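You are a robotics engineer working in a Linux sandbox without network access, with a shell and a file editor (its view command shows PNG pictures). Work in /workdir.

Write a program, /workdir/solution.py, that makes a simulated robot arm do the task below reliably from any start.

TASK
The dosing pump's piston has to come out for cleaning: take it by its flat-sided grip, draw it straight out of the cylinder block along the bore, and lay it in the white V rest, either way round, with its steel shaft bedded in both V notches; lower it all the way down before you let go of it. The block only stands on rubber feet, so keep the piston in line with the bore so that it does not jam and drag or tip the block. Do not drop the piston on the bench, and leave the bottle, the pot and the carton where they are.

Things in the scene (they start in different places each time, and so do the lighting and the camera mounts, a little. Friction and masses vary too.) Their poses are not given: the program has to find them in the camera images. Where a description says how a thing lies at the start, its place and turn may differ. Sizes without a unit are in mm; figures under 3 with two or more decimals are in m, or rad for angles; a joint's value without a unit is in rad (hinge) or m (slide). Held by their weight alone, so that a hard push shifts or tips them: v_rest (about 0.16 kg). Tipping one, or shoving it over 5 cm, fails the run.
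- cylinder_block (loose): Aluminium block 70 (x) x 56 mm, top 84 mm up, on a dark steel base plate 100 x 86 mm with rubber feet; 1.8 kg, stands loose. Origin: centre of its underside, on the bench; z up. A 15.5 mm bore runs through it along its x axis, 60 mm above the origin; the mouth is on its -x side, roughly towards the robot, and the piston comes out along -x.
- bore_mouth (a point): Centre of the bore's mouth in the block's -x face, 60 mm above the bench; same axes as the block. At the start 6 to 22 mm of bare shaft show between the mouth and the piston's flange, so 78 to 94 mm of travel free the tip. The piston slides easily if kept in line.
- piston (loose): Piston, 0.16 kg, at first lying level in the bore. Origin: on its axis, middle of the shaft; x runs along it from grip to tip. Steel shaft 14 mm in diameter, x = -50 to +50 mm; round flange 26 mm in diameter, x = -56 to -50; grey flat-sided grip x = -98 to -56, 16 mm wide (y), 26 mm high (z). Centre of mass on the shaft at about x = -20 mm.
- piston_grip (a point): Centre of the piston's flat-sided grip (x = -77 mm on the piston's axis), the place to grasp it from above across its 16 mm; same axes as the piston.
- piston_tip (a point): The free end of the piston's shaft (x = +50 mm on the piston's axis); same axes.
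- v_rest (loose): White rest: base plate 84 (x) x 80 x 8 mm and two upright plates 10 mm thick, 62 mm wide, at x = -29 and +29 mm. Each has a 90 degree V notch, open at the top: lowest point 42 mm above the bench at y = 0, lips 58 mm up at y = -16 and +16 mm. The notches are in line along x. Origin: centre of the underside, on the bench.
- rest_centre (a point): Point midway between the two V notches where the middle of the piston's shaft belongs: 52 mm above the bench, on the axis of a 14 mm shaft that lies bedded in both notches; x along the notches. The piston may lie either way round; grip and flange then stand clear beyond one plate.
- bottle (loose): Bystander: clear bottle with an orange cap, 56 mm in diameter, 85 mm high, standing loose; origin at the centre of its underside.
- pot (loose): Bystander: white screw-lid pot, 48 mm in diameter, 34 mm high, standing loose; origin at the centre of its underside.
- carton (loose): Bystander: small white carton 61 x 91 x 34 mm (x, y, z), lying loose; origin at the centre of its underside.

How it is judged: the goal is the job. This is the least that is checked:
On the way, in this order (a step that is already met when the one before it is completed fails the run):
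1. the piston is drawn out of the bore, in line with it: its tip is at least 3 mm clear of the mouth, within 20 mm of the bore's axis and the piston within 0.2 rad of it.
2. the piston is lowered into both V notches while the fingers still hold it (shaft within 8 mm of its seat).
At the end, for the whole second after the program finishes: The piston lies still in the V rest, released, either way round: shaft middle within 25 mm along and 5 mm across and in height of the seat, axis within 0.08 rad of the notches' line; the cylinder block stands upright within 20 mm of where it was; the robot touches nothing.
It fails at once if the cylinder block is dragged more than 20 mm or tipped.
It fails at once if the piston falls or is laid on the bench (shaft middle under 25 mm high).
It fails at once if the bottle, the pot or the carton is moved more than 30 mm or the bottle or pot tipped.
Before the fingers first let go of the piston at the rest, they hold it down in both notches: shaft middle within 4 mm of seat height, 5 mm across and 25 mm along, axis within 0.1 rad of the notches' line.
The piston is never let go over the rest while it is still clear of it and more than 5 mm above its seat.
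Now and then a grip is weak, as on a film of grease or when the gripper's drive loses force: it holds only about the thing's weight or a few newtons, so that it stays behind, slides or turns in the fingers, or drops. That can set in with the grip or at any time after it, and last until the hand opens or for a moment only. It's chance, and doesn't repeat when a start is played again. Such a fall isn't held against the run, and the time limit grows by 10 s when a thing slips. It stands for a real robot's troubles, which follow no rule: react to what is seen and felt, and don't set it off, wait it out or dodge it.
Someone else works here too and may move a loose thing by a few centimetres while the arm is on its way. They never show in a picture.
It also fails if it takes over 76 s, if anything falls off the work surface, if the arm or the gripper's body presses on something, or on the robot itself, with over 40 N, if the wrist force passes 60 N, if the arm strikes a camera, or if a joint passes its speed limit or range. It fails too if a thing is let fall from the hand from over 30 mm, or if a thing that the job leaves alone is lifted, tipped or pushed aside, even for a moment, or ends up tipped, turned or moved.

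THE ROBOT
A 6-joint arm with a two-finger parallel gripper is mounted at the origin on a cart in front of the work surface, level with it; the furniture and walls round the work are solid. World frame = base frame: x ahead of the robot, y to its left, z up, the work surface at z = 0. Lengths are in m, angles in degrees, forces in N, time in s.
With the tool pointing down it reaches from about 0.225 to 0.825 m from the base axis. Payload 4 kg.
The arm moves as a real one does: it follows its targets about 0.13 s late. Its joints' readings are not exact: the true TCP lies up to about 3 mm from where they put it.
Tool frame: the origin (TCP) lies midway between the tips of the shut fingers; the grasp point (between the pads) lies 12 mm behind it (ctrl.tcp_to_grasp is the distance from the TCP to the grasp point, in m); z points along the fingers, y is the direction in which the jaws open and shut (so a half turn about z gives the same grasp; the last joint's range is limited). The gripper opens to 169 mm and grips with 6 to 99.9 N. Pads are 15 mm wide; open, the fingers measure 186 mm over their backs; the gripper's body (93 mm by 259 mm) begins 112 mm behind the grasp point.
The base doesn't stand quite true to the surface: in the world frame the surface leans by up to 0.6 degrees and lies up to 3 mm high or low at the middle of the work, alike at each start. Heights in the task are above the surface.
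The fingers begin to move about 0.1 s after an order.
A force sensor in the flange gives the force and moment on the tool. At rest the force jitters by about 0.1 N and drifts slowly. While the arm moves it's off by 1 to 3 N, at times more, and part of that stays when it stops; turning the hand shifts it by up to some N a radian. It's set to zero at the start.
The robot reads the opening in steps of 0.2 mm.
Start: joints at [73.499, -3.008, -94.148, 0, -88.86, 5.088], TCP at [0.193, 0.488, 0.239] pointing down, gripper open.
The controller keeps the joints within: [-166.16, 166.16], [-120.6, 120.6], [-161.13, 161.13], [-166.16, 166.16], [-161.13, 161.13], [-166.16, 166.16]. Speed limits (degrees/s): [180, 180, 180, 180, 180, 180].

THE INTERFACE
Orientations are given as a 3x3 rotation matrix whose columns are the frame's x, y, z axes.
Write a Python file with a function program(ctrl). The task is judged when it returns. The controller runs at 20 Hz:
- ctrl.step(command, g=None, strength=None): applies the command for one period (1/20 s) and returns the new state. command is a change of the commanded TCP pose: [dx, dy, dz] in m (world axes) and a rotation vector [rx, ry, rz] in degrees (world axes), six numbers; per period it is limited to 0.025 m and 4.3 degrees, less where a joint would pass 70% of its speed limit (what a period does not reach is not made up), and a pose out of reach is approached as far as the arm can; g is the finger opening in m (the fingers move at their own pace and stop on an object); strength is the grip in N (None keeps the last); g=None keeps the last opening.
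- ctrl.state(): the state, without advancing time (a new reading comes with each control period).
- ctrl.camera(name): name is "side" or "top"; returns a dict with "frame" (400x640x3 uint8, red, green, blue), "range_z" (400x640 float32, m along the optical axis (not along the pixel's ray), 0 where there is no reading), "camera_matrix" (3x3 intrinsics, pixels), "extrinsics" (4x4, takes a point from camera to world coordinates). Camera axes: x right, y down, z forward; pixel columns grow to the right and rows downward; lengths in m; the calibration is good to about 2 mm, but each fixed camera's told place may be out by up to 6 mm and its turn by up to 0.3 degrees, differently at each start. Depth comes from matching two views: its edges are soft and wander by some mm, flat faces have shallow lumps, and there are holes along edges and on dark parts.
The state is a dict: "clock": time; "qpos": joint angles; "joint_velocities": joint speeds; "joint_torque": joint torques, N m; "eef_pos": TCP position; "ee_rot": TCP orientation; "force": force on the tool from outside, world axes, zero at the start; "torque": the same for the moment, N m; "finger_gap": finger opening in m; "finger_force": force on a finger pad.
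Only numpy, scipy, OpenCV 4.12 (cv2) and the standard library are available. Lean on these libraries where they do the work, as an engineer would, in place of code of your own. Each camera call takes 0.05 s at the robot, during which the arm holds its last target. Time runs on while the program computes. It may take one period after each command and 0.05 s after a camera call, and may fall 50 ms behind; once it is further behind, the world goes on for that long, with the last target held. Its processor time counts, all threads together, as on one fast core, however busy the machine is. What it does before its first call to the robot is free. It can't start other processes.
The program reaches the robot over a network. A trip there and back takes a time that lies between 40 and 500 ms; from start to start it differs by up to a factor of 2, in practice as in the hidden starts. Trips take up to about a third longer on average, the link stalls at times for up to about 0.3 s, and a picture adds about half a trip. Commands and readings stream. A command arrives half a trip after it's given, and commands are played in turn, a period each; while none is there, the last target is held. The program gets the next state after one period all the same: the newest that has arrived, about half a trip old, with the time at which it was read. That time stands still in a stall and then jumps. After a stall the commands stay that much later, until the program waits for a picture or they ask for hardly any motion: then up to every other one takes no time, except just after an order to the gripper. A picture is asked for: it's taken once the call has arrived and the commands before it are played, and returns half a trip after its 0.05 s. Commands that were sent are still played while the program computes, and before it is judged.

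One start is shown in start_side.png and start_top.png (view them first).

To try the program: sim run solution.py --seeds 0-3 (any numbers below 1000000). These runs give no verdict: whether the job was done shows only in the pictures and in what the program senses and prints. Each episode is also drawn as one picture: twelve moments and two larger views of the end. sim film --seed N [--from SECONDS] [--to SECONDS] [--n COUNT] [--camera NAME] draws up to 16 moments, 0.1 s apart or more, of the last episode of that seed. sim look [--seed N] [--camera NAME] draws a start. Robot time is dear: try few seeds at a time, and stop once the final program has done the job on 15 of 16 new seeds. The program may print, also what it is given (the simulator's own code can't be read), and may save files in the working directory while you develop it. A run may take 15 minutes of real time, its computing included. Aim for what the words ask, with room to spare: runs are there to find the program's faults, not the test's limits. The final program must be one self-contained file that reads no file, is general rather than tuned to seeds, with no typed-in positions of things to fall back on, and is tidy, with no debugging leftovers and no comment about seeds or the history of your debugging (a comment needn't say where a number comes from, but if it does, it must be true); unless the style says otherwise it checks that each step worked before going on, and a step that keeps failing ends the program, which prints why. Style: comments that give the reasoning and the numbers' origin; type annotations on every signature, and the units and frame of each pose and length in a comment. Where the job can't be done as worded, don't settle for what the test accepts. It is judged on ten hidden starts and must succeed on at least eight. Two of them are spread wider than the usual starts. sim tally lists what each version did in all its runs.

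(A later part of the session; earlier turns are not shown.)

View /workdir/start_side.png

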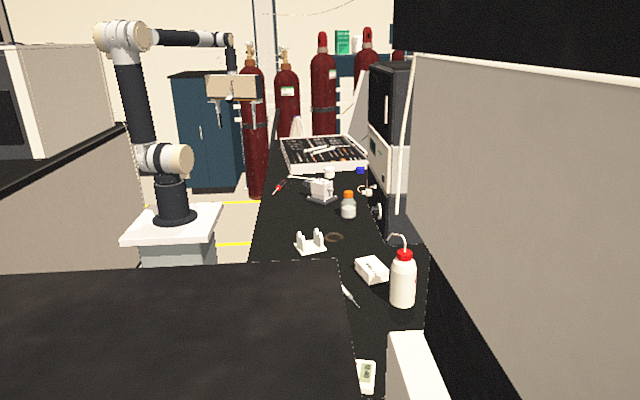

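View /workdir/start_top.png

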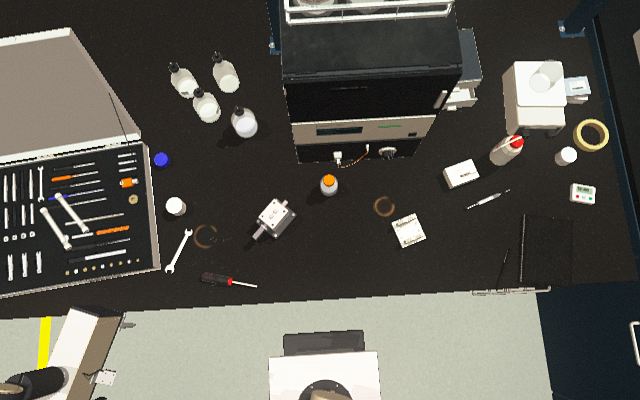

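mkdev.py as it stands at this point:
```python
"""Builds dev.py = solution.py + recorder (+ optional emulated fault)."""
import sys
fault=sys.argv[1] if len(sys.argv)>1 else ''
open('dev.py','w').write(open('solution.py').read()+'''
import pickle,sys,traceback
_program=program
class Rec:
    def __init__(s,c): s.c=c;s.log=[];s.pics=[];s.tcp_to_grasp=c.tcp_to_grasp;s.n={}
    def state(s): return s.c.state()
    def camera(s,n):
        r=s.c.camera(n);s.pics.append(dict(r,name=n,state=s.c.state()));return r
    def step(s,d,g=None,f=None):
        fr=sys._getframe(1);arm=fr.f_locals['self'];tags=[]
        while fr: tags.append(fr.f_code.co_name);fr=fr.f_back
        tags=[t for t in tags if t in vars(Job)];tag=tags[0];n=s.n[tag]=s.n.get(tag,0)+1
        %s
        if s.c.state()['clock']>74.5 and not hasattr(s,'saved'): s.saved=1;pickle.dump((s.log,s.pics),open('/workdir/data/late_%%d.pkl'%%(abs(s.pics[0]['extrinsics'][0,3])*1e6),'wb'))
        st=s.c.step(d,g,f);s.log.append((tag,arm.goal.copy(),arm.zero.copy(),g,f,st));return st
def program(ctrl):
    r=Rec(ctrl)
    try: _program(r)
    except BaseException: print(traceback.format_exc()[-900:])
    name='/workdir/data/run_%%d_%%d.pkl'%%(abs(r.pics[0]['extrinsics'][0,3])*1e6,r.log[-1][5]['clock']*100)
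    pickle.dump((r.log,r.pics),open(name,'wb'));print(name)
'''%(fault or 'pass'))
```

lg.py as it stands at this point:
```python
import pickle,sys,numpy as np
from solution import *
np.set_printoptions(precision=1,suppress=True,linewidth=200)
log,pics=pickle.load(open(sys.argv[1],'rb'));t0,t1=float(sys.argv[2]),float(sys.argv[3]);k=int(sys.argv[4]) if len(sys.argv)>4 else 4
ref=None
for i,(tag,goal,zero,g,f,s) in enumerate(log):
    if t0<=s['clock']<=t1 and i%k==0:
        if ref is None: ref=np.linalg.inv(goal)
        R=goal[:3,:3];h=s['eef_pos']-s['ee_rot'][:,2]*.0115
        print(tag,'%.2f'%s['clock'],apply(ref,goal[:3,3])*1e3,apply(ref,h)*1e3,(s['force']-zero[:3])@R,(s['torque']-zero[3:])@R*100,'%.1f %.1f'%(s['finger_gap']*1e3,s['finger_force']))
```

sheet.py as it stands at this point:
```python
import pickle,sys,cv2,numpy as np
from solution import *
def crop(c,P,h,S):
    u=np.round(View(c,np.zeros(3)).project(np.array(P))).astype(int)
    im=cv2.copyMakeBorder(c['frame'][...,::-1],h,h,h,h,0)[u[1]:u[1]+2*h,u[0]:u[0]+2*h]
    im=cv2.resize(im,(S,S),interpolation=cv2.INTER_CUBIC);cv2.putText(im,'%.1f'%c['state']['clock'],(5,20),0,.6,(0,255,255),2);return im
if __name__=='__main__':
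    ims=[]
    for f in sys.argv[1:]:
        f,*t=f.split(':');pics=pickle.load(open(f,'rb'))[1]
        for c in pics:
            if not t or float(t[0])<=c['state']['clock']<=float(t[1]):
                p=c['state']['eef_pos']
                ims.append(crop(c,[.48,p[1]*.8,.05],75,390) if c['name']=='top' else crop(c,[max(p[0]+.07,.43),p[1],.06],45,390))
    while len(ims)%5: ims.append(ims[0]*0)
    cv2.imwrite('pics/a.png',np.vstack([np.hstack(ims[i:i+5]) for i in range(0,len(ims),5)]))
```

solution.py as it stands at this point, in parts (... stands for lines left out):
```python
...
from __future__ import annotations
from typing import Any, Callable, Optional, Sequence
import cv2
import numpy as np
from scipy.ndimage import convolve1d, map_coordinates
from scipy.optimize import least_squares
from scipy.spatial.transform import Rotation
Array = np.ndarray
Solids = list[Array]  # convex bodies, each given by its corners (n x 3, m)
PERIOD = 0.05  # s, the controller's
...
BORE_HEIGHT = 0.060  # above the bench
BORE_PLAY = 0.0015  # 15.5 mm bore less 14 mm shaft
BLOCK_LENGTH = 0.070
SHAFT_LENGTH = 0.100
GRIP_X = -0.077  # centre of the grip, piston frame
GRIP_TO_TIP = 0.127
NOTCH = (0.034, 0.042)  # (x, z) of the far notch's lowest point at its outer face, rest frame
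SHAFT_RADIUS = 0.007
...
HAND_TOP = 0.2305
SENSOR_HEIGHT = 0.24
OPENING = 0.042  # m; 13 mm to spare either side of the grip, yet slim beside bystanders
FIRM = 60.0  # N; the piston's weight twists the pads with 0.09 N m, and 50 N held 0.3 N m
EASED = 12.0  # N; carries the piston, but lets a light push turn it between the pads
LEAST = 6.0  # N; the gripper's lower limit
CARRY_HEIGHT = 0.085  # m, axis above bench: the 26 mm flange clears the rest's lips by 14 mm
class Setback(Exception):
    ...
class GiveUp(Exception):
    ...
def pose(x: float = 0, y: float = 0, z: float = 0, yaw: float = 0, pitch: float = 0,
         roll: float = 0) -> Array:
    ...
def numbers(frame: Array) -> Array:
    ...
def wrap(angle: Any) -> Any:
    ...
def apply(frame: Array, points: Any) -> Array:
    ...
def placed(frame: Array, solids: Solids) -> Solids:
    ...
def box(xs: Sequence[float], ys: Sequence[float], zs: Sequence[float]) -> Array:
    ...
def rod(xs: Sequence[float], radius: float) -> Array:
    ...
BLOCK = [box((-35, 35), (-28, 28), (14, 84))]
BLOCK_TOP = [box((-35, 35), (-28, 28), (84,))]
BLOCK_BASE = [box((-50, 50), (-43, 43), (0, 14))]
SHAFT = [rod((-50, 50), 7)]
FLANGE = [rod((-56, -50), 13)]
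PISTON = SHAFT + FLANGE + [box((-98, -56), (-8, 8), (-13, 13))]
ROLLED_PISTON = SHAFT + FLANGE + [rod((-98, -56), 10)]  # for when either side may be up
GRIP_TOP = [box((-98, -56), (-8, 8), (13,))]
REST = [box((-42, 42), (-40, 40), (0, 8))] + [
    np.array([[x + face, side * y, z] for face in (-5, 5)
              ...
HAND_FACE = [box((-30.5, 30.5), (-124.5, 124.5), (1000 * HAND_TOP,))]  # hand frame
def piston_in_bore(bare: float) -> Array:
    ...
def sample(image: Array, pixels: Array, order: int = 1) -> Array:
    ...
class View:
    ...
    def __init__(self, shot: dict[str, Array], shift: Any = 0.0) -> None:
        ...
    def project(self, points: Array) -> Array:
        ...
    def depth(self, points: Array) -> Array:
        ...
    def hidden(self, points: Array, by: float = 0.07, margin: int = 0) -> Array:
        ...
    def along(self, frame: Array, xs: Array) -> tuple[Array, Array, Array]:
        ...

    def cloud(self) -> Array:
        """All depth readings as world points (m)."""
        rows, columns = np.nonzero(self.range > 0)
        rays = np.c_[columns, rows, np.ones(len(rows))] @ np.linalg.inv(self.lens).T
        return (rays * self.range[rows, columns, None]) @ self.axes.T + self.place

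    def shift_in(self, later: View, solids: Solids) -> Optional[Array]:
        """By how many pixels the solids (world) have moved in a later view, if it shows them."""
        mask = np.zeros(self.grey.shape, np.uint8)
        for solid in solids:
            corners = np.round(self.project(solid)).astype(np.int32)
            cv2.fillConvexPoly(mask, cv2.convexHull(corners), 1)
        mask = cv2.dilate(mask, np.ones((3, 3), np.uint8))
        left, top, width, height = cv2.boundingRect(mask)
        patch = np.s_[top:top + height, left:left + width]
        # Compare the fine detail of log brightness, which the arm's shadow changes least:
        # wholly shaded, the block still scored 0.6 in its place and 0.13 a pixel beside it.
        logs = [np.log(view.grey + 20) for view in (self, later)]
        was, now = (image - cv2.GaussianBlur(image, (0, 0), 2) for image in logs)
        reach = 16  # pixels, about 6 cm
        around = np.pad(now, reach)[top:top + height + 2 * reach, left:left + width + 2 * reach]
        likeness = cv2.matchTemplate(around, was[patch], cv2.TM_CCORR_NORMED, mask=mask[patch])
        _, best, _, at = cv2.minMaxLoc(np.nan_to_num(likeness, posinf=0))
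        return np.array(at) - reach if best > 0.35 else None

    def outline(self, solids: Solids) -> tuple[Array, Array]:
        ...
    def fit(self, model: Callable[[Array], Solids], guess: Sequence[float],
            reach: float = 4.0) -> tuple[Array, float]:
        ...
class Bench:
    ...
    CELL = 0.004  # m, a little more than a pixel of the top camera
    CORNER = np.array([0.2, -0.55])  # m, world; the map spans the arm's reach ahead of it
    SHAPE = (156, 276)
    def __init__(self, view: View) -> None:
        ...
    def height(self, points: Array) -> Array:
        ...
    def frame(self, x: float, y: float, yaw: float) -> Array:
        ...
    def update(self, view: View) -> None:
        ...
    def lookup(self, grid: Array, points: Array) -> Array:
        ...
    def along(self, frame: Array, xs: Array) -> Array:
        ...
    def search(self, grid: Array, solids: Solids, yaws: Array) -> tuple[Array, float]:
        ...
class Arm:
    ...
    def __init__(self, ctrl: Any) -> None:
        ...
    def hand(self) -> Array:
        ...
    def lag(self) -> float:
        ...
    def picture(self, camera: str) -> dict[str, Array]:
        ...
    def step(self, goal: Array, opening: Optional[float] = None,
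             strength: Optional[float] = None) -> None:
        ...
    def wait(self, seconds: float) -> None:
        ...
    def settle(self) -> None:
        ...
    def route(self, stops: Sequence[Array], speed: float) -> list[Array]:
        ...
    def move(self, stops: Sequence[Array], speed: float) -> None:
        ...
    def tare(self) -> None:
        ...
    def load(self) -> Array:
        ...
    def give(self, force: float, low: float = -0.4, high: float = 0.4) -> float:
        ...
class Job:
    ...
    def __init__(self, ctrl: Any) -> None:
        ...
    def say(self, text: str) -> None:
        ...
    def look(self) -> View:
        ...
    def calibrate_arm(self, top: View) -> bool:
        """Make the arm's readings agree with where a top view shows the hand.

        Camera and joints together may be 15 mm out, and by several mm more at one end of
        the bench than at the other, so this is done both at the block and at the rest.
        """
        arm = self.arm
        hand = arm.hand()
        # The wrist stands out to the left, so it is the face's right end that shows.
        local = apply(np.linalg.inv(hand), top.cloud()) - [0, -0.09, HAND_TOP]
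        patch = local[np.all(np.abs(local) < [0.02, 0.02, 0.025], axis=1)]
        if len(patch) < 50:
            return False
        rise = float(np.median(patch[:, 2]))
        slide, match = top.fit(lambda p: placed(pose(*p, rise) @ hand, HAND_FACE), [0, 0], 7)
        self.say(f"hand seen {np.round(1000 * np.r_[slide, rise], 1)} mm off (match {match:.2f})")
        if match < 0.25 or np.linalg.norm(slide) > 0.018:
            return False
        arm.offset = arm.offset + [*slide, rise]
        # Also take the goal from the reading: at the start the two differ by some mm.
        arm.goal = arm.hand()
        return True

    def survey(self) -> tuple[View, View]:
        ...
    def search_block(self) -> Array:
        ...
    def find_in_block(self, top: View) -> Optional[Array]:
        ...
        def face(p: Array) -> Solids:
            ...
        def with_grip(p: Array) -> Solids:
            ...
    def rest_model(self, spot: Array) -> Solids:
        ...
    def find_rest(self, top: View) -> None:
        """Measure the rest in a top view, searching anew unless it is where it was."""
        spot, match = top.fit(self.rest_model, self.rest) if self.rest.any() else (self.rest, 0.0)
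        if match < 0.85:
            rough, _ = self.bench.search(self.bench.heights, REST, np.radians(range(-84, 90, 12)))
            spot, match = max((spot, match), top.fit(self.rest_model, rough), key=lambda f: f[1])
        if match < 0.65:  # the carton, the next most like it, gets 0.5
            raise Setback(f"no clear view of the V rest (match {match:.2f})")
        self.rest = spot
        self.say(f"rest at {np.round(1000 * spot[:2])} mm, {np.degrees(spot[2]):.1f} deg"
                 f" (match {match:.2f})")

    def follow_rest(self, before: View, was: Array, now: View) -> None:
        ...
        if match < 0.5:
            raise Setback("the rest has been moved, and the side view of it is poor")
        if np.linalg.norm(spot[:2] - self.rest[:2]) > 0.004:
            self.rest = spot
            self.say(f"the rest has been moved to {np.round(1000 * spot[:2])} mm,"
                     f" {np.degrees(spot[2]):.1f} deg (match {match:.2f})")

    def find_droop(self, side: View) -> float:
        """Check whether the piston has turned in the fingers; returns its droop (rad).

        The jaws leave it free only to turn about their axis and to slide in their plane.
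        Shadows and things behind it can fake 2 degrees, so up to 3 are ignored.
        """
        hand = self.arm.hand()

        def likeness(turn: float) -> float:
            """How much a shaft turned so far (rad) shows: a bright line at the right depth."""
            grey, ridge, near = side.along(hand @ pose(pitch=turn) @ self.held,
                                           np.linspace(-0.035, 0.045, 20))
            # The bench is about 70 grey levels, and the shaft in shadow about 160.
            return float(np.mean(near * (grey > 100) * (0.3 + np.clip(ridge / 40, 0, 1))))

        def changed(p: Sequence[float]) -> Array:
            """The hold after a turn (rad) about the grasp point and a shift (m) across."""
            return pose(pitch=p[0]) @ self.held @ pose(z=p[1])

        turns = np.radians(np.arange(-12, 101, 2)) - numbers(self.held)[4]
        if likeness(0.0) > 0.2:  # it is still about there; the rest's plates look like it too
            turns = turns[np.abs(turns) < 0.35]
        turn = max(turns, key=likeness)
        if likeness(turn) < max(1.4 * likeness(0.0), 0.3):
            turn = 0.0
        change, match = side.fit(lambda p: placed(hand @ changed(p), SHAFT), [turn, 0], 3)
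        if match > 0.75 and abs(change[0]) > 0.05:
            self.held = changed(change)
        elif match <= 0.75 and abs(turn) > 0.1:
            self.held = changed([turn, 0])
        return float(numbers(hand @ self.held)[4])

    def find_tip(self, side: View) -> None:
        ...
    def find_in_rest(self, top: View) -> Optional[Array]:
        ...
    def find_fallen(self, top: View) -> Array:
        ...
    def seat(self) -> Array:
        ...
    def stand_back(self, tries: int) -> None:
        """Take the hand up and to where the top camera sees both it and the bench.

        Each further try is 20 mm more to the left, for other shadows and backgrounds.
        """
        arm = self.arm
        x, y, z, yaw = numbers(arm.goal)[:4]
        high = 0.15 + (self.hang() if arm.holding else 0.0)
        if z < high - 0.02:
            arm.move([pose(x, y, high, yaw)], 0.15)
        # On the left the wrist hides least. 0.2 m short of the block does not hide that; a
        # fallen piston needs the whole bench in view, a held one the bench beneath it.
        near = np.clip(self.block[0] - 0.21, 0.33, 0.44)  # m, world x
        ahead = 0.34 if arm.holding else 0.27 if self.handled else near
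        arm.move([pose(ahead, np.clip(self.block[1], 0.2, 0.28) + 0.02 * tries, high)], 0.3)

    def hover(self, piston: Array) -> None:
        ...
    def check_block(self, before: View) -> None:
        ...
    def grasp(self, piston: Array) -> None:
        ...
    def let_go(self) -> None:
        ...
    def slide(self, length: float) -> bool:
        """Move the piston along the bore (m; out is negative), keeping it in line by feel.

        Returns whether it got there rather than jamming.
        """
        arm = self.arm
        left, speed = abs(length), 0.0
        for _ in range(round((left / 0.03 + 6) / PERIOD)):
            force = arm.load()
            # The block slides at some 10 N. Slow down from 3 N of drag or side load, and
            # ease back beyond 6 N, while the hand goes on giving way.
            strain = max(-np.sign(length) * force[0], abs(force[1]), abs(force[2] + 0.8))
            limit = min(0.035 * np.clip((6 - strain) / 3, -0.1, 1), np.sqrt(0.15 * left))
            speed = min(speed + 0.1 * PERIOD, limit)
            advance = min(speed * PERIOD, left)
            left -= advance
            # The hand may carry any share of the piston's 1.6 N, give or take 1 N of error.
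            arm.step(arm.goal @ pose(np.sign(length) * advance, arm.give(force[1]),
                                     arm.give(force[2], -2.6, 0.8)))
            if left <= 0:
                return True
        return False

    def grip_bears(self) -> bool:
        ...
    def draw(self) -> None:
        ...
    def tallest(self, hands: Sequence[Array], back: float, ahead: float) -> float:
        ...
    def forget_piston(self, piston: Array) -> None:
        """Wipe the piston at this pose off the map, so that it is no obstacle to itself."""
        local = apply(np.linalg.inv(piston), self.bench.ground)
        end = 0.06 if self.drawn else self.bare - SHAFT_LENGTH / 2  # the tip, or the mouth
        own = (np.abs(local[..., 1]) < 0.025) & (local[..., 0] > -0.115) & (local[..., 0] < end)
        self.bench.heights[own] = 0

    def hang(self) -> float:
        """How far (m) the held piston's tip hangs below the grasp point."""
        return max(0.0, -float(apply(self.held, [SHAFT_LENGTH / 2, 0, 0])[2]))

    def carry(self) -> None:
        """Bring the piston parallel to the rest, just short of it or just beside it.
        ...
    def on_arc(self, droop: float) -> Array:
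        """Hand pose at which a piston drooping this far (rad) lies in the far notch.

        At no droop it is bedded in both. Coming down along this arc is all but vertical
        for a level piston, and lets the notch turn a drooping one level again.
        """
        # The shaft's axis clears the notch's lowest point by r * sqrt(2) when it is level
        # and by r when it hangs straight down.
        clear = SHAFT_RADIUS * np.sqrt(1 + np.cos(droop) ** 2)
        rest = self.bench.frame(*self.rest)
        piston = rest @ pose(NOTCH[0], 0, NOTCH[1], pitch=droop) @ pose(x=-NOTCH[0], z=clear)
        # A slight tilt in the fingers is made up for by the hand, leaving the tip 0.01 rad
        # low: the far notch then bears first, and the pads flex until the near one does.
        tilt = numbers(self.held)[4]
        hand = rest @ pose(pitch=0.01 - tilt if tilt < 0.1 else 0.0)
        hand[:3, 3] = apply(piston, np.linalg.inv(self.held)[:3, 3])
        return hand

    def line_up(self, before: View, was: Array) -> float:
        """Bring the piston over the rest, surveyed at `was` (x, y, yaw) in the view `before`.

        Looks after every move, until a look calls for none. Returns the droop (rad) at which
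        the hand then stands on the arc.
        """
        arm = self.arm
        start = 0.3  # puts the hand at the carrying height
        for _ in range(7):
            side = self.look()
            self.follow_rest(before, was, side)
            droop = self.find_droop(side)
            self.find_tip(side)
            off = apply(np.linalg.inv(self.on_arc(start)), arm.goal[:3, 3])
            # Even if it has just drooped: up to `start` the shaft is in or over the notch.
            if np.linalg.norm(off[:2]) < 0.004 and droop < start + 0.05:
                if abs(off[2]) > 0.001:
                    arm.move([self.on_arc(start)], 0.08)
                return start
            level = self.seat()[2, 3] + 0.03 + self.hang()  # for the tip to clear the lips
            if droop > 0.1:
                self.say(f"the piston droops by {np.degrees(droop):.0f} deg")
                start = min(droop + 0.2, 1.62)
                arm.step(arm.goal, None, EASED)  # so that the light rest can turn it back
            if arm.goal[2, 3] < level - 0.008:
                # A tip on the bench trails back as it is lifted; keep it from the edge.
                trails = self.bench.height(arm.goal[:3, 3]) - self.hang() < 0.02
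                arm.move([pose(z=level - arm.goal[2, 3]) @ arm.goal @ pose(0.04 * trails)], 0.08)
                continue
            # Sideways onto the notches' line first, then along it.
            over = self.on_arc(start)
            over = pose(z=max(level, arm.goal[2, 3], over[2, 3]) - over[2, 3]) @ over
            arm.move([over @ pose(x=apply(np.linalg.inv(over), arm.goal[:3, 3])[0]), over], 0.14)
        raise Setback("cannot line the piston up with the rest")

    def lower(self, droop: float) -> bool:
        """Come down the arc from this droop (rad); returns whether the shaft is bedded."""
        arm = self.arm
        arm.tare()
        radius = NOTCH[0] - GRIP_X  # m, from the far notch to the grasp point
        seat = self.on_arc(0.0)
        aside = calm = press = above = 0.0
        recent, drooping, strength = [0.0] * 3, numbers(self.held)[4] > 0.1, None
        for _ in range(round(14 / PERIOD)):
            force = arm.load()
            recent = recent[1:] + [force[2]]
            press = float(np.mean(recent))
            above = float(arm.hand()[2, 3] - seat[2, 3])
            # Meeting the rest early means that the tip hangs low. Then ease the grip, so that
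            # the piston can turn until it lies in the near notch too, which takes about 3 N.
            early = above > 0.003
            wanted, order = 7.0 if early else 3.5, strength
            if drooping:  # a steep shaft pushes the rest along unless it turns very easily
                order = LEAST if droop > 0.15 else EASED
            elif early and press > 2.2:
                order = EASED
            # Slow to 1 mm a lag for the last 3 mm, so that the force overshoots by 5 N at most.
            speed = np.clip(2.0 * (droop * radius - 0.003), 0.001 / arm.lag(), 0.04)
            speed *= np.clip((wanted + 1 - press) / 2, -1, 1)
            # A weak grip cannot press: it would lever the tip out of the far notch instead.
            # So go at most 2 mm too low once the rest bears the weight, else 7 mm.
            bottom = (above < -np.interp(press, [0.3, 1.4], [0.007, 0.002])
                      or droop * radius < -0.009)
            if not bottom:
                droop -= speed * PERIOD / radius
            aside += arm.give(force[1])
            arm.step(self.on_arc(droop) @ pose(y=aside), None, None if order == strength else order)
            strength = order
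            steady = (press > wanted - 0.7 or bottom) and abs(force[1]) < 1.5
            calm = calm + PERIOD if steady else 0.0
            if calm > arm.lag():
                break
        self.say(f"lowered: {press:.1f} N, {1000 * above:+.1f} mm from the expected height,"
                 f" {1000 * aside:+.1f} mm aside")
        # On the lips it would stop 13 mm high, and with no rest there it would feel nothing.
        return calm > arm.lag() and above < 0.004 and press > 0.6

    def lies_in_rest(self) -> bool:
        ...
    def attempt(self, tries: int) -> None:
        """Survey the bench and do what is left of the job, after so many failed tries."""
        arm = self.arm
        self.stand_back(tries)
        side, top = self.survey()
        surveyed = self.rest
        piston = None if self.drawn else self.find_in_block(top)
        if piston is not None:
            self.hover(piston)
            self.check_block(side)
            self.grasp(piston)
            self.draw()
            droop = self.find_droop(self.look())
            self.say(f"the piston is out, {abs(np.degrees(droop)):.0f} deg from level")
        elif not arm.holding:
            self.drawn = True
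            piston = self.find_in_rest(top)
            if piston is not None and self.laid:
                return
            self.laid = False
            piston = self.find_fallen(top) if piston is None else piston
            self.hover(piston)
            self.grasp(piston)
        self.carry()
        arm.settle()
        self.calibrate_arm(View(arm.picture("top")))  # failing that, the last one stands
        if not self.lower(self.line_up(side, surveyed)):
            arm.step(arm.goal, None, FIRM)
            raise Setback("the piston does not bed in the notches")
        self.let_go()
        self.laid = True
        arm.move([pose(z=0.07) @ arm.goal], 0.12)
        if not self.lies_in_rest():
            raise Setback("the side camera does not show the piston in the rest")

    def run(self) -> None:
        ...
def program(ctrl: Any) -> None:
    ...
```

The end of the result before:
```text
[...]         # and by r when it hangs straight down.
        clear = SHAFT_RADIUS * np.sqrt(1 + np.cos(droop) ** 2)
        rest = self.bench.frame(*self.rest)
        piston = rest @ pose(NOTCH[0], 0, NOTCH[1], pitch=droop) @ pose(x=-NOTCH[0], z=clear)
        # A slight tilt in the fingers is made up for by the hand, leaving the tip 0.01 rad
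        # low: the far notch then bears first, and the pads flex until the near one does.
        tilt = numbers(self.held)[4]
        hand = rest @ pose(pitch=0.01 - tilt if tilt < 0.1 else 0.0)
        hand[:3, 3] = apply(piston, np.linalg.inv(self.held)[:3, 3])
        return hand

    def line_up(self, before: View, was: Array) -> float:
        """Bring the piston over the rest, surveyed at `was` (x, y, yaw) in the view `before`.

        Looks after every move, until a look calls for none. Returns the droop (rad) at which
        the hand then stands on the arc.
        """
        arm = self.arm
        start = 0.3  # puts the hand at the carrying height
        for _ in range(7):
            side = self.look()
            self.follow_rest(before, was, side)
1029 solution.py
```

```bash
cd /workdir; python3 - <<'E'
s=open('solution.py').read()
def rep(a,b):
    global s
    assert s.count(a)==1,(s.count(a),a); s=s.replace(a,b)
rep('''            # The block slides at some 10 N. Slow down from 3 N of drag or side load, and
            # ease back beyond 6 N, while the hand goes on giving way.''','''            # With a friction of 0.6 the 1.8 kg block would slide at 10 N. Slow down from 3 N
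            # of drag or side load and ease back beyond 6 N, while the hand keeps giving way.''')
rep("which takes about 3 N.","which takes about 2 N.")
rep("the carton, the next most like it, gets 0.5","the carton, taken for the rest, scores 0.5")
rep('''        # On the left the wrist hides least. 0.2 m short of the block does not hide that; a
        # fallen piston needs the whole bench in view, a held one the bench beneath it.
''','''        # The wrist hides least on the left. At first stop just short of hiding the block, to
        # calibrate near it. A piston that may have fallen needs the whole bench in view, and
        # a held one should stay over the bench.
''')
open('solution.py','w').write(s)
E
python3 mkdev.py; cat >> dev.py <<'E'
_carry=Job.carry
def carry(self):
    if not hasattr(self,'once'):
        self.once=1;a=self.arm;up=pose(z=.13)@a.goal
        a.move([up],.15);a.move([up@pose(pitch=-.6)],.1);a.step(a.goal,None,6.)
        for k in range(4): a.move([up@pose(pitch=-.6)@pose(z=.012*(k%2==0))],.4)
        a.wait(.5);a.step(a.goal,None,60.);a.move([up],.1);print('emulated',np.degrees(self.find_droop(self.look())))
    _carry(self)
Job.carry=carry
E
sim run dev.py --seeds 18
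```

```text
seed 18: stopped at 76.00 s: out of time (76.0 s, 0.96 s of it while the program computed)
  peaks (forces smoothed over 0.04 s; joint_speed as a share of its limit): {'wrist_N': 40.42, 'joint_speed': 0.25}; upsets: ['v_rest was moved 35 mm at 32.3 s']
  printed:
      3.8 s  hand seen [ 2.6  4.5 -2.8] mm off (match 0.52)
      3.8 s  rest at [ 469. -287.] mm, -10.9 deg (match 1.00)
      3.8 s  block at [624. 234.] mm, -4.0 deg, 6 mm of shaft showing (match 0.94)
     10.7 s  gripped: gap 15.6 mm, 60 N, -0.0 mm aside
     18.6 s  the piston is out, 0 deg from level
    emulated 0.24801262785234512
     33.9 s  hand seen [ 0.1  0.9 -2. ] mm off (match 0.58)
     34.7 s  the rest has been moved to [ 499. -270.] mm, -10.2 deg (match 0.94)
     36.7 s  the piston droops by 49 deg
     39.3 s  the piston droops by 49 deg
     44.2 s  lowered: 12.9 N, +72.0 mm from the expected height, +0.0 mm aside
     44.2 s  the piston does not bed in the notches
     49.4 s  hand seen [-0.  -1.4  2.2] mm off (match 0.55)
     49.4 s  rest at [ 499. -270.] mm, -10.8 deg (match 1.00)
     56.1 s  hand seen [-0.1  1.4 -0.9] mm off (match 0.55)
     56.9 s  the piston droops by 49 deg
     59.3 s  the piston droops by 48 deg
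     72.0 s  lowered: 2.4 N, -2.8 mm from the expected height, +0.0 mm aside
     74.5 s  the side camera does not show the piston in the rest
    ~~~~~~~~^^^^^^^
      File "/workdir/dev.py", line 978, in attempt
        self.stand_back(tries)
        ~~~~~~~~~~~~~~~^^^^^^^
      File "/workdir/dev.py", line 686, in stand_back
        arm.move([pose(ahead, np.clip(self.block[1], 0.2, 0.28) + 0.02 * tries, high)], 0.3)
        ~~~~~~~~^^^^^^^^^^^^^^^^^^^^^^^^^^^^^^^^^^^^^^^^^^^^^^^^^^^^^^^^^^^^^^^^^^^^^^^^^^^^
      File "/workdir/dev.py", line 410, in move
        self.step(goal)
        ~~~~~~~~~^^^^^^
      File "/workdir/dev.py", line 374, in step
        self.state = self.ctrl.step(np.r_[new[:3, 3] - old[:3, 3], turn], opening, strength)
                     ~~~~~~~~~~~~~~^^^^^^^^^^^^^^^^^^^^^^^^^^^^^^^^^^^^^^^^^^^^^^^^^^^^^^^^^
      File "/workdir/dev.py", line 1045, in step
        st=s.c.step(d,g,f);s.log.append((tag,arm.goal.copy(),arm.zero.copy(),g,f,st));return st
    Over: ended
    
    /workdir/data/run_291050_7584.pkl
seed 18 drawn, picture: /workdir/pics/film_23_18.png
1 run
```

```bash
cd /workdir; python3 lg.py data/run_291050_7584.pkl 40 46 3; echo; python3 lg.py data/run_291050_7584.pkl 60.5 72 5; python3 sheet.py data/run_291050_7584.pkl:26:76
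```

View /workdir/pics/a.png

```text
line_up 40.08 [0. 0. 0.] [-13.8  -5.9   4.4] [ 0.2 -0.2 -2.5] [ -1.8 -10.6  -0.5] 16.0 12.0
line_up 40.22 [1.3 0.  0. ] [-8.9 -5.8  4.6] [ 0.3 -0.3 -2.3] [ -0.9 -11.5   0.2] 16.0 12.0
look 40.37 [1.4 0.  0. ] [-3.3 -5.8  4.8] [ 0.4  0.  -2.5] [ -2.4 -15.2  -0.6] 16.0 12.0
look 40.52 [1.4 0.  0. ] [-0.8 -5.8  4.8] [ 0.1  0.2 -2.3] [ -2.6 -12.5  -1.6] 16.0 12.0
line_up 41.10 [ 1.4  0.  -0. ] [-0.3 -5.9  4.9] [-0.   0.2 -2.5] [ -2.7 -12.9   0.3] 16.0 12.0
line_up 41.24 [ 1.4  0.  -1.2] [-0.3 -5.9  4.9] [-0.2 -0.  -2.5] [ -3.8 -12.3  -0.2] 16.0 12.0
line_up 41.41 [ 1.4  0.  -6.4] [-0.2 -5.9  4.9] [-0.2  0.1 -2.2] [ -1.5 -11.5  -0.3] 16.0 12.0
line_up 41.56 [  1.4   0.1 -16. ] [ 0.6 -6.1  4.6] [-0.2 -0.1 -2.2] [-0.4 -9.4  0. ] 16.0 12.0
line_up 41.70 [  1.5   0.1 -26.1] [ 1.4 -6.3  1.2] [ 0.3 -0.3 -2.1] [ -0.3 -11.8  -0.3] 16.0 12.0
line_up 41.84 [  1.5   0.1 -32.1] [ 0.6 -6.  -7.4] [ 0.5  0.1 -1.8] [  1.1 -10.1  -1.2] 16.0 12.0
line_up 42.00 [  1.5   0.1 -33.8] [  0.   -5.8 -18.6] [ 0.1 -0.6 -2.5] [ -1.1 -10.9  -1.1] 16.0 12.0
lower 42.15 [  1.5   0.1 -33.9] [ -0.2  -5.7 -25.8] [-0.1 -0.5 -2.2] [  0.3 -11.6   0.2] 16.0 12.0
lower 42.27 [  1.5   0.1 -33.9] [ -0.2  -5.7 -28.3] [ 0.3 -0.1 -2.1] [ -0.8 -10.5  -2. ] 16.0 12.0
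lower 42.42 [  1.5   0.1 -33.9] [ -0.1  -5.8 -28.9] [ 0.4 -0.2 -2.2] [ -0.5 -11.8   0.4] 16.0 12.0
lower 42.59 [  1.5   0.1 -33.9] [ -0.1  -5.8 -29. ] [ 0.1 -0.1 -2.2] [ -1.8 -11.3  -0.7] 16.0 12.0
lower 42.76 [  1.5   0.1 -33.9] [ -0.1  -5.8 -29. ] [ 0.2 -0.  -0.2] [ 0.  -0.2 -0.8] 16.0 12.0
lower 42.90 [ -3.7   0.1 -36.6] [ -0.1  -5.8 -29. ] [-0.  -0.1 -0.1] [-0.2  0.5  0.1] 16.0 12.0
lower 43.03 [ -8.8   0.1 -39.5] [ -0.2  -5.7 -29.2] [0.2 0.  1.2] [-1.1  4.5 -0.9] 16.0 6.0
lower 43.20 [-13.7   0.1 -42.7] [ -4.2  -4.9 -32.8] [ 0.7 -0.2 -0.5] [ 0.9 -1.9 -0.7] 16.0 6.0
lower 43.35 [-18.4   0.1 -46.2] [ -9.2  -5.  -34.9] [-0.2 -0.1  0.2] [-2.2  8.5 -1.9] 16.0 6.0
lower 43.50 [-23.    0.1 -49.9] [-14.1  -5.3 -37.5] [ 0.3 -0.4 -0.5] [-1.1  5.8 -2.5] 16.0 6.0
lower 43.62 [-27.3   0.1 -53.8] [-17.3  -5.7 -39.3] [1.5 0.  6. ] [ 19.4 -19.1  -1.5] 16.0 6.0
lower 43.67 [-30.9   0.1 -57.4] [-17.8  -5.7 -39.3] [ 1.9 -0.   9.8] [ 11.8 -38.    0.2] 16.0 6.0
lower 43.94 [-27.8   0.1 -54.4] [-24.   -5.1 -43.5] [ 1.4  0.1 12.3] [-10.3 -23.3  -1.6] 16.0 6.0
lower 44.10 [-23.5   0.1 -50.4] [-27.   -5.2 -46.3] [ 1.8 -0.6 13. ] [ -9.  -19.2  -1.5] 16.0 6.0
attempt 44.21 [-19.    0.1 -46.7] [-28.9  -5.3 -48. ] [ 0.4 -0.  12.4] [ -6.9 -10.2  -1.4] 16.0 6.0
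stand_back 44.38 [-19.    0.1 -46.6] [-28.5  -5.6 -47.8] [0.2 0.1 2.4] [-2.6  8.5 -1.2] 16.0 6.0
stand_back 44.55 [-19.    0.1 -44.4] [-26.3  -6.2 -45.6] [-0.4 -0.4 -0.4] [ 1.5 12.2  1. ] 15.8 59.8
stand_back 44.68 [-19.    0.1 -34.7] [-21.5  -6.4 -42.8] [ 0.1 -0.5 -0. ] [-2.1  1.3  1.5] 15.6 60.0
stand_back 44.85 [-19.1   0.  -16.4] [-21.   -5.9 -41.8] [-0.4 -0.2 -0.7] [-1.5  8.3  0.7] 15.6 60.0
stand_back 44.99 [-19.2  -0.    5.8] [-21.1  -5.7 -38.9] [ 0.3  0.4 -1.4] [-1.1  4.2 -0.4] 15.6 60.0
stand_back 45.15 [-19.3  -0.1  28.3] [-21.1  -5.6 -26.5] [ 0.3 -0.2 -1.2] [-1.1  7.4 -0.8] 15.6 60.0
stand_back 45.29 [-19.4  -0.2  49.1] [-20.6  -5.6  -7.5] [ 0.5 -0.  -0.2] [-1.4  6.3 -1. ] 15.6 60.0
stand_back 45.45 [-19.5  -0.2  63.2] [-20.4  -5.4  16.3] [-0.5  0.1 -0.1] [-0.2  8.2 -1.3] 15.6 60.0
stand_back 45.60 [-19.5  -0.3  68.5] [-20.6  -5.6  38.6] [-0.  -0.2 -0.3] [-0.5  8.8 -0.6] 15.6 60.0
stand_back 45.75 [-19.5  -0.3  69.1] [-20.8  -5.9  57.7] [-0.4  0.3  0.1] [-2.   8.6 -0.8] 15.6 60.0
stand_back 45.89 [-19.8   0.3  69.1] [-20.9  -6.1  68.9] [-0.2 -0.4  0.5] [-2.7  9.4 -1.8] 15.6 60.0

line_up 60.67 [0. 0. 0.] [-17.    0.6   4.6] [-0.9 -1.1  0.3] [-9.1 11.2  1. ] 16.0 12.0
look 60.91 [0.7 0.  0. ] [-1.7 -6.8  4.6] [-0.5 -0.4 -0. ] [-3.9 -0.   0.7] 16.0 12.0
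line_up 61.57 [0.7 0.  0. ] [ 3.1 -6.3  4.7] [-0.4  0.  -0.5] [ 0.2  6.2 -0.4] 16.0 12.0
line_up 61.83 [ 0.7  0.  -2.4] [ 3.  -6.2  4.6] [-0.4 -0.3 -0.5] [-0.3  5.6  1.2] 16.0 12.0
line_up 62.08 [  0.8   0.1 -16.1] [ 3.  -6.2  4.3] [-0.4  0.3 -0.1] [1.6 8.9 0.5] 16.0 12.0
line_up 62.32 [  0.8   0.1 -31. ] [ 3.9 -6.3 -5.1] [-0.4 -0.3  0.4] [ 1.3  6.5 -0.6] 16.0 12.0
line_up 62.57 [  0.8   0.1 -34.4] [  3.1  -6.1 -22. ] [-0.4 -0.2 -0.1] [1.5 5.7 0.4] 16.0 12.0
lower 62.83 [  0.8   0.1 -34.4] [  3.1  -6.  -29.3] [-0.1 -0.1  0. ] [ 1.5  5.4 -0.1] 16.0 12.0
lower 63.08 [  0.8   0.1 -34.4] [  3.2  -6.  -29.7] [-0.1 -0.2 -0.1] [-0.2  4.7  0.3] 16.0 12.0
lower 63.30 [  0.8   0.1 -34.4] [  3.2  -6.  -29.8] [-0.  -0.2  0.2] [0.1 5.4 0.4] 16.0 12.0
lower 63.54 [  0.8   0.1 -34.4] [  3.1  -6.  -29.8] [-0.1 -0.1  0.1] [-0.4  4.3  0.6] 16.0 12.0
lower 63.83 [  0.8   0.1 -34.4] [  3.1  -6.  -29.9] [-0.1 -0.3  0.1] [ 1.3  5.9 -0.2] 16.0 12.0
lower 64.04 [ -0.9   0.1 -35.3] [  3.1  -6.  -29.9] [ 0.3 -0.1  0.1] [ 1.4  0.4 -0.2] 16.0 12.0
lower 64.31 [ -9.4   0.1 -40.1] [  3.1  -6.  -30. ] [ 0.6 -0.4  1.1] [-0.8 -6.4  0.5] 16.0 6.0
lower 64.56 [-17.4   0.1 -45.7] [ -3.5  -5.5 -34.6] [-0.2  0.  -0.5] [-0.3  2.6 -0.3] 16.0 6.0
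lower 64.83 [-24.9   0.1 -51.9] [ -8.5  -5.9 -36.8] [ 0.7  0.5 -0.3] [-1.2 -2.8 -2.5] 16.0 6.0
lower 65.08 [-31.9   0.1 -58.8] [-16.8  -6.1 -42.4] [-0.   0.3  0. ] [ 0.4 -1.1 -0.6] 16.0 6.0
lower 65.33 [-38.2   0.1 -66.3] [-23.9  -6.1 -48.5] [0.5 0.3 0.4] [-0.1  0.2  0.4] 16.0 6.0
lower 65.56 [-43.9   0.1 -74.3] [-30.3  -6.1 -55.1] [-0.1  0.2 -0.1] [0.3 0.5 0.5] 16.0 6.0
lower 65.74 [-48.8   0.1 -82.9] [-35.   -6.1 -60.5] [ 0.3  0.3 -0.6] [ 0.5 -0.3 -1.1] 16.0 6.0
lower 66.07 [-53.    0.1 -91.8] [-42.   -6.1 -70.4] [ 1.5 -0.3  2.6] [-0.6 -0.4 -0.2] 16.0 6.0
lower 66.32 [ -56.4    0.1 -101.1] [-47.2  -6.1 -79.6] [0.8 0.5 2.4] [-0.8  1.7 -0.1] 16.0 6.0
lower 66.36 [ -58.6    0.1 -109.2] [-47.9  -6.1 -81.1] [0.5 0.4 2.5] [ 0.8  2.1 -2.2] 16.0 6.0
lower 66.83 [ -59.6    0.1 -114.2] [-54.2  -6.1 -96.9] [0.7 0.6 2.3] [ 0.7  3.7 -1.4] 16.0 6.0
lower 67.06 [ -60.1    0.1 -117.1] [ -55.6   -6.1 -102.7] [0.4 0.2 2.7] [0.1 7.  1.3] 16.0 12.0
lower 67.33 [ -60.3    0.1 -118.8] [ -57.1   -6.1 -109. ] [0.4 0.3 2.1] [-0.8  6.7  1.3] 16.0 12.0
lower 67.57 [ -60.5    0.1 -119.8] [ -57.7   -6.  -112.2] [0.4 0.1 2.6] [-1.   7.8 -0.1] 16.0 12.0
lower 67.80 [ -60.5    0.1 -120.5] [ -58.   -6. -114.] [0.5 0.3 2.2] [-0.2  7.3  0.7] 16.0 12.0
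lower 68.08 [ -60.6    0.1 -121. ] [ -58.2   -6.  -115.3] [ 0.7 -0.2  2.5] [-0.4  6.8  0.1] 16.0 12.0
lower 68.17 [ -60.7    0.1 -121.5] [ -58.2   -6.  -115.7] [ 0.8 -0.1  2.3] [-0.2  6.3 -1.4] 16.0 12.0
lower 68.55 [ -60.7    0.1 -122. ] [ -58.3   -6.  -116.5] [ 1.  -0.3  2.4] [-0.3  7.   0.6] 16.0 12.0
lower 68.80 [ -60.8    0.1 -122.5] [ -58.4   -6.  -117.2] [0.9 0.1 2.1] [0.  5.9 0.4] 16.0 12.0
lower 69.08 [ -60.8    0.1 -123. ] [ -58.5   -6.  -117.8] [ 0.5 -0.1  2.2] [-0.8  7.5  0.1] 16.0 12.0
lower 69.30 [ -60.9    0.1 -123.5] [ -58.5   -6.  -118.2] [ 0.8 -0.1  2.6] [ 1.1  6.3 -1. ] 16.0 12.0
lower 69.58 [ -60.9    0.1 -124.1] [ -58.6   -6.  -118.8] [ 0.5 -0.3  2.3] [0.2 7.1 1.1] 16.0 12.0
lower 69.81 [ -61.     0.1 -124.6] [ -58.6   -6.  -119.3] [ 0.4 -0.2  2.6] [-0.6  8.3  1.3] 16.0 12.0
lower 70.07 [ -61.     0.1 -125.1] [ -58.6   -6.  -119.8] [0.3 0.1 2.4] [0.4 8.2 0.4] 16.0 12.0
lower 70.33 [ -61.1    0.1 -125.6] [ -58.7   -6.1 -120.4] [0.5 0.3 2.5] [ 0.6  7.1 -0.1] 16.0 12.0
lower 70.58 [ -61.1    0.1 -126.1] [ -58.7   -6.1 -120.8] [ 0.3 -0.1  2.4] [1.7 7.3 0. ] 16.0 12.0
lower 70.83 [ -61.1    0.1 -126.6] [ -58.8   -6.1 -121.4] [0.2 0.4 2.7] [1.  8.1 0. ] 16.0 12.0
lower 71.08 [ -61.2    0.1 -127.2] [ -58.9   -6.1 -121.9] [0.5 0.1 2.5] [ 0.5  6.9 -0.1] 16.0 12.0
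lower 71.31 [ -61.2    0.1 -127.7] [ -58.9   -6.1 -122.3] [0.3 0.2 2.1] [-0.8  6.9 -0.5] 16.0 12.0
lower 71.57 [ -61.2    0.1 -128.2] [ -58.9   -6.1 -122.9] [ 0.3 -0.2  2.3] [0.1 6.9 1.2] 16.0 12.0
lower 71.83 [ -61.2    0.1 -128.2] [ -58.9   -6.1 -123.5] [0.3 0.2 2.2] [-1.   7.2 -0.3] 16.0 12.0
```

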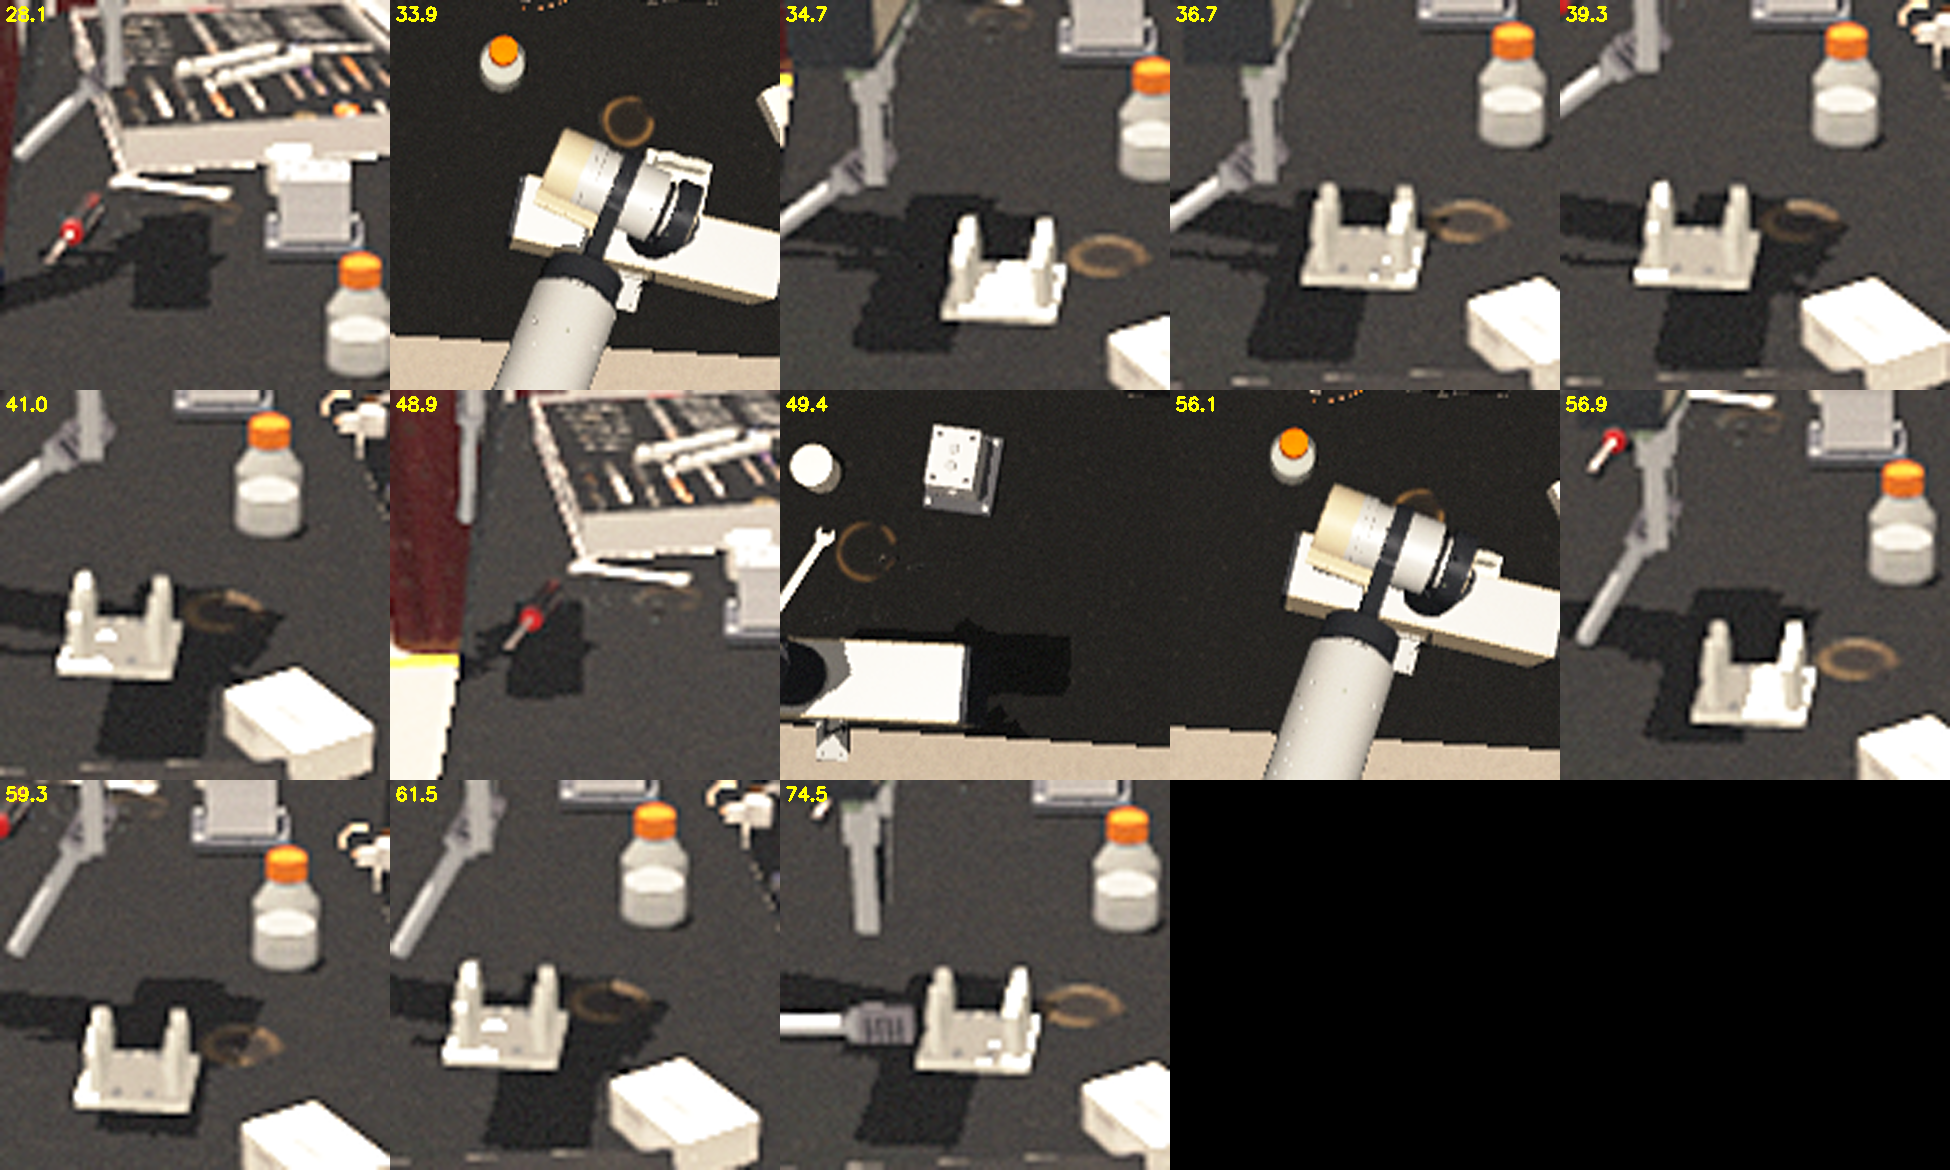

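```bash
cd /workdir; python3 - <<'E'
s=open('solution.py').read()
def rep(a,b):
    global s
    assert s.count(a)==1,(s.count(a),a); s=s.replace(a,b)
rep('''    def shift_in(self, later: View, solids: Solids) -> Optional[Array]:
        """By how many pixels the solids (world) have moved in a later view, if it shows them."""
        mask = np.zeros(self.grey.shape, np.uint8)
        for solid in solids:
            corners = np.round(self.project(solid)).astype(np.int32)
            cv2.fillConvexPoly(mask, cv2.convexHull(corners), 1)
        mask = cv2.dilate(mask, np.ones((3, 3), np.uint8))
''','''    def mask(self, solids: Solids) -> Array:
        """Image that is 1 on the solids (world) and a pixel round them, else 0."""
        mask = np.zeros(self.grey.shape, np.uint8)
        for solid in solids:
            corners = np.round(self.project(solid)).astype(np.int32)
            cv2.fillConvexPoly(mask, cv2.convexHull(corners), 1)
        return cv2.dilate(mask, np.ones((3, 3), np.uint8))

    def shift_in(self, later: View, solids: Solids) -> Optional[Array]:
        """By how many pixels the solids (world) have moved in a later view, if it shows them."""
        mask = self.mask(solids)
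''')
rep('''    def find_droop(self, side: View) -> float:
        """Check whether the piston has turned in the fingers; returns its droop (rad).
''','''    def find_turn(self, side: View) -> bool:
        """Check whether the piston has turned in the fingers; returns whether it shows at all.
''')
rep('''        hand = self.arm.hand()

        def likeness''','''        hand = self.arm.hand()
        xs = np.linspace(-0.035, 0.045, 20)  # m along the shaft
        rest = side.mask(self.rest_model(self.rest))  # its plates look like a shaft too

        def likeness''')
rep('''            grey, ridge, near = side.along(hand @ pose(pitch=turn) @ self.held,
                                           np.linspace(-0.035, 0.045, 20))
''','''            piston = hand @ pose(pitch=turn) @ self.held
            grey, ridge, near = side.along(piston, xs)
            clear = sample(rest, side.project(apply(piston, np.outer(xs, [1, 0, 0]))), 0) == 0
''')
rep("np.mean(near * (grey > 100) *","np.mean(clear * near * (grey > 100) *")
rep('''        turns = np.radians(np.arange(-12, 101, 2)) - numbers(self.held)[4]
        if likeness(0.0) > 0.2:  # it is still about there; the rest's plates look like it too
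''','''        turns = np.radians(np.arange(-12, 171, 2)) - self.droop()
        if likeness(0.0) > 0.2:  # it is still about there
''')
rep('''            turn = 0.0
        change, match''','''            turn = 0.0
        if likeness(turn) < 0.15:
            return False
        change, match''')
rep('''        return float(numbers(hand @ self.held)[4])
''','''        return True
''')
rep('''    def hang(self)''','''    def droop(self) -> float:
        """How far (rad) the held piston's tip is turned down from the hand's x axis."""
        return float(np.arctan2(-self.held[2, 0], self.held[0, 0]))

    def hang(self)''')
rep("tilt = numbers(self.held)[4]","tilt = self.droop()")
rep("numbers(self.held)[4] > 0.1","self.droop() > 0.1")
rep('''            droop = self.find_droop(side)
            self.find_tip(side)
''','''            if not self.find_turn(side):
                raise Setback("the side camera does not show the piston in the fingers")
            self.find_tip(side)
            droop = self.droop()
            if droop > 1.9:
                raise GiveUp("the piston has swung round too far to be turned back on the rest")
''')
rep("start = min(droop + 0.2, 1.62)","start = droop + 0.2")
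rep('''            droop = self.find_droop(self.look())
            self.say(f"the piston is out, {abs(np.degrees(droop)):.0f} deg from level")''','''            self.find_turn(self.look())  # for the carrying height; line_up() insists on a view
            self.say(f"the piston is out, {abs(np.degrees(self.droop())):.0f} deg from level")''')
open('solution.py','w').write(s)
E
grep -n "numbers(self.held\|find_droop" solution.py
# lasting weak grip: every strength order is capped at 6 N from the onset until the hand opens
weak(){ python3 mkdev.py "s.w=getattr(s,'w',0); s.w=1 if s.w==0 and tag=='$1' and n==$2 else 2 if s.w==1 and tag=='let_go' else s.w; f=6. if s.w==1 else f"; sim run dev.py --seeds $3; }
weak carry 30 18; weak lower 22 17; weak slide 15 11
```

```text
seed 18: stopped at 86.00 s: out of time (86.0 s, 1.35 s of it while the program computed)
  peaks (forces smoothed over 0.04 s; joint_speed as a share of its limit): {'wrist_N': 8.84, 'joint_speed': 0.28}; upsets: ['v_rest was moved 35 mm at 22.4 s']
  printed:
      3.8 s  hand seen [ 2.6  4.5 -2.9] mm off (match 0.52)
      3.8 s  rest at [ 469. -287.] mm, -10.9 deg (match 1.00)
      3.8 s  block at [624. 234.] mm, -4.0 deg, 6 mm of shaft showing (match 0.94)
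     10.6 s  gripped: gap 15.6 mm, 60 N, +0.1 mm aside
     18.9 s  the piston is out, 0 deg from level
     24.5 s  hand seen [ 0.   0.9 -1.5] mm off (match 0.58)
     25.2 s  the rest has been moved to [ 499. -270.] mm, -10.1 deg (match 0.94)
     25.2 s  the piston droops by 33 deg
     27.7 s  the piston droops by 56 deg
     29.6 s  the piston has slid 7 mm in the fingers
     29.6 s  the piston droops by 56 deg
     38.5 s  lowered: 9.4 N, +5.2 mm from the expected height, -0.1 mm aside
     38.6 s  the piston does not bed in the notches
     44.4 s  hand seen [ 0.1 -1.4  1.1] mm off (match 0.55)
     44.4 s  rest at [ 422. -256.] mm, -8.4 deg (match 1.00)
     50.4 s  hand seen [ 0.1  1.2 -0.9] mm off (match 0.60)
     51.1 s  the piston droops by 56 deg
     53.5 s  the piston droops by 56 deg
     63.0 s  lowered: 8.7 N, +5.1 mm from the expected height, -0.1 mm aside
     63.0 s  the piston does not bed in the notches
     68.8 s  hand seen [-0.  -1.3  0.9] mm off (match 0.55)
     68.8 s  rest at [ 347. -243.] mm, -7.1 deg (match 0.97)
     75.2 s  hand seen [ 1.2  1.1 -1. ] mm off (match 0.45)
     75.9 s  the piston droops by 56 deg
     78.3 s  the piston droops by 60 deg
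     self.attempt(tries)
        ~~~~~~~~~~~~^^^^^^^
      File "/workdir/dev.py", line 1018, in attempt
        if not self.lower(self.line_up(side, surveyed)):
               ~~~~~~~~~~^^^^^^^^^^^^^^^^^^^^^^^^^^^^^^
      File "/workdir/dev.py", line 974, in lower
        arm.step(self.on_arc(droop) @ pose(y=aside), None, None if order == strength else order)
        ~~~~~~~~^^^^^^^^^^^^^^^^^^^^^^^^^^^^^^^^^^^^^^^^^^^^^^^^^^^^^^^^^^^^^^^^^^^^^^^^^^^^^^^^
      File "/workdir/dev.py", line 378, in step
        self.state = self.ctrl.step(np.r_[new[:3, 3] - old[:3, 3], turn], opening, strength)
                     ~~~~~~~~~~~~~~^^^^^^^^^^^^^^^^^^^^^^^^^^^^^^^^^^^^^^^^^^^^^^^^^^^^^^^^^
      File "/workdir/dev.py", line 1062, in step
        st=s.c.step(d,g,f);s.log.append((tag,arm.goal.copy(),arm.zero.copy(),g,f,st));return st
    Over: ended
    
    /workdir/data/run_291050_8582.pkl
seed 18 drawn, picture: /workdir/pics/film_24_18.png
1 run
seed 17: ran (36.19 s, 0.62 s of it while the program computed)
  peaks (forces smoothed over 0.04 s; joint_speed as a share of its limit): {'wrist_N': 5.92, 'joint_speed': 0.21}
  printed:
      4.0 s  hand seen [-4.7  3.3  0.2] mm off (match 0.61)
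      4.0 s  rest at [ 400. -235.] mm, 0.8 deg (match 1.00)
      4.0 s  block at [592.  10.] mm, 0.5 deg, 16 mm of shaft showing (match 0.92)
     11.2 s  gripped: gap 15.6 mm, 60 N, +0.1 mm aside
     19.1 s  the piston is out, 0 deg from level
     22.9 s  hand seen [ 0.6  0.4 -0.7] mm off (match 0.48)
     32.0 s  lowered: 4.1 N, -1.4 mm from the expected height, -0.3 mm aside
     34.7 s  done: the piston lies in the rest
    /workdir/data/run_317063_3421.pkl
seed 17 drawn, picture: /workdir/pics/film_25_17.png
1 run
seed 11: ran (55.73 s, 0.77 s of it while the program computed)
  peaks (forces smoothed over 0.04 s; joint_speed as a share of its limit): {'wrist_N': 6.57, 'joint_speed': 0.23}
  printed:
      3.7 s  hand seen [-6.2 -0.3 -0.7] mm off (match 0.56)
      3.7 s  rest at [ 489. -233.] mm, -7.6 deg (match 1.00)
      3.7 s  block at [587.  62.] mm, -16.9 deg, 19 mm of shaft showing (match 0.91)
     10.7 s  gripped: gap 15.6 mm, 60 N, +0.1 mm aside
     18.7 s  the grip is too weak to carry the piston
     23.5 s  hand seen [-0.4 -0.6  0. ] mm off (match 0.57)
     23.5 s  rest at [ 489. -233.] mm, -7.6 deg (match 1.00)
     23.5 s  block at [587.  62.] mm, -17.3 deg, 35 mm of shaft showing (match 0.96)
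     30.6 s  gripped: gap 15.6 mm, 60 N, -0.0 mm aside
     38.3 s  the piston is out, 0 deg from level
     42.3 s  hand seen [ 0.3  0.6 -0. ] mm off (match 0.54)
     51.5 s  lowered: 7.5 N, -0.6 mm from the expected height, -0.1 mm aside
     54.2 s  done: the piston lies in the rest
    /workdir/data/run_297326_5357.pkl
seed 11 drawn, picture: /workdir/pics/film_26_11.png
1 run
```

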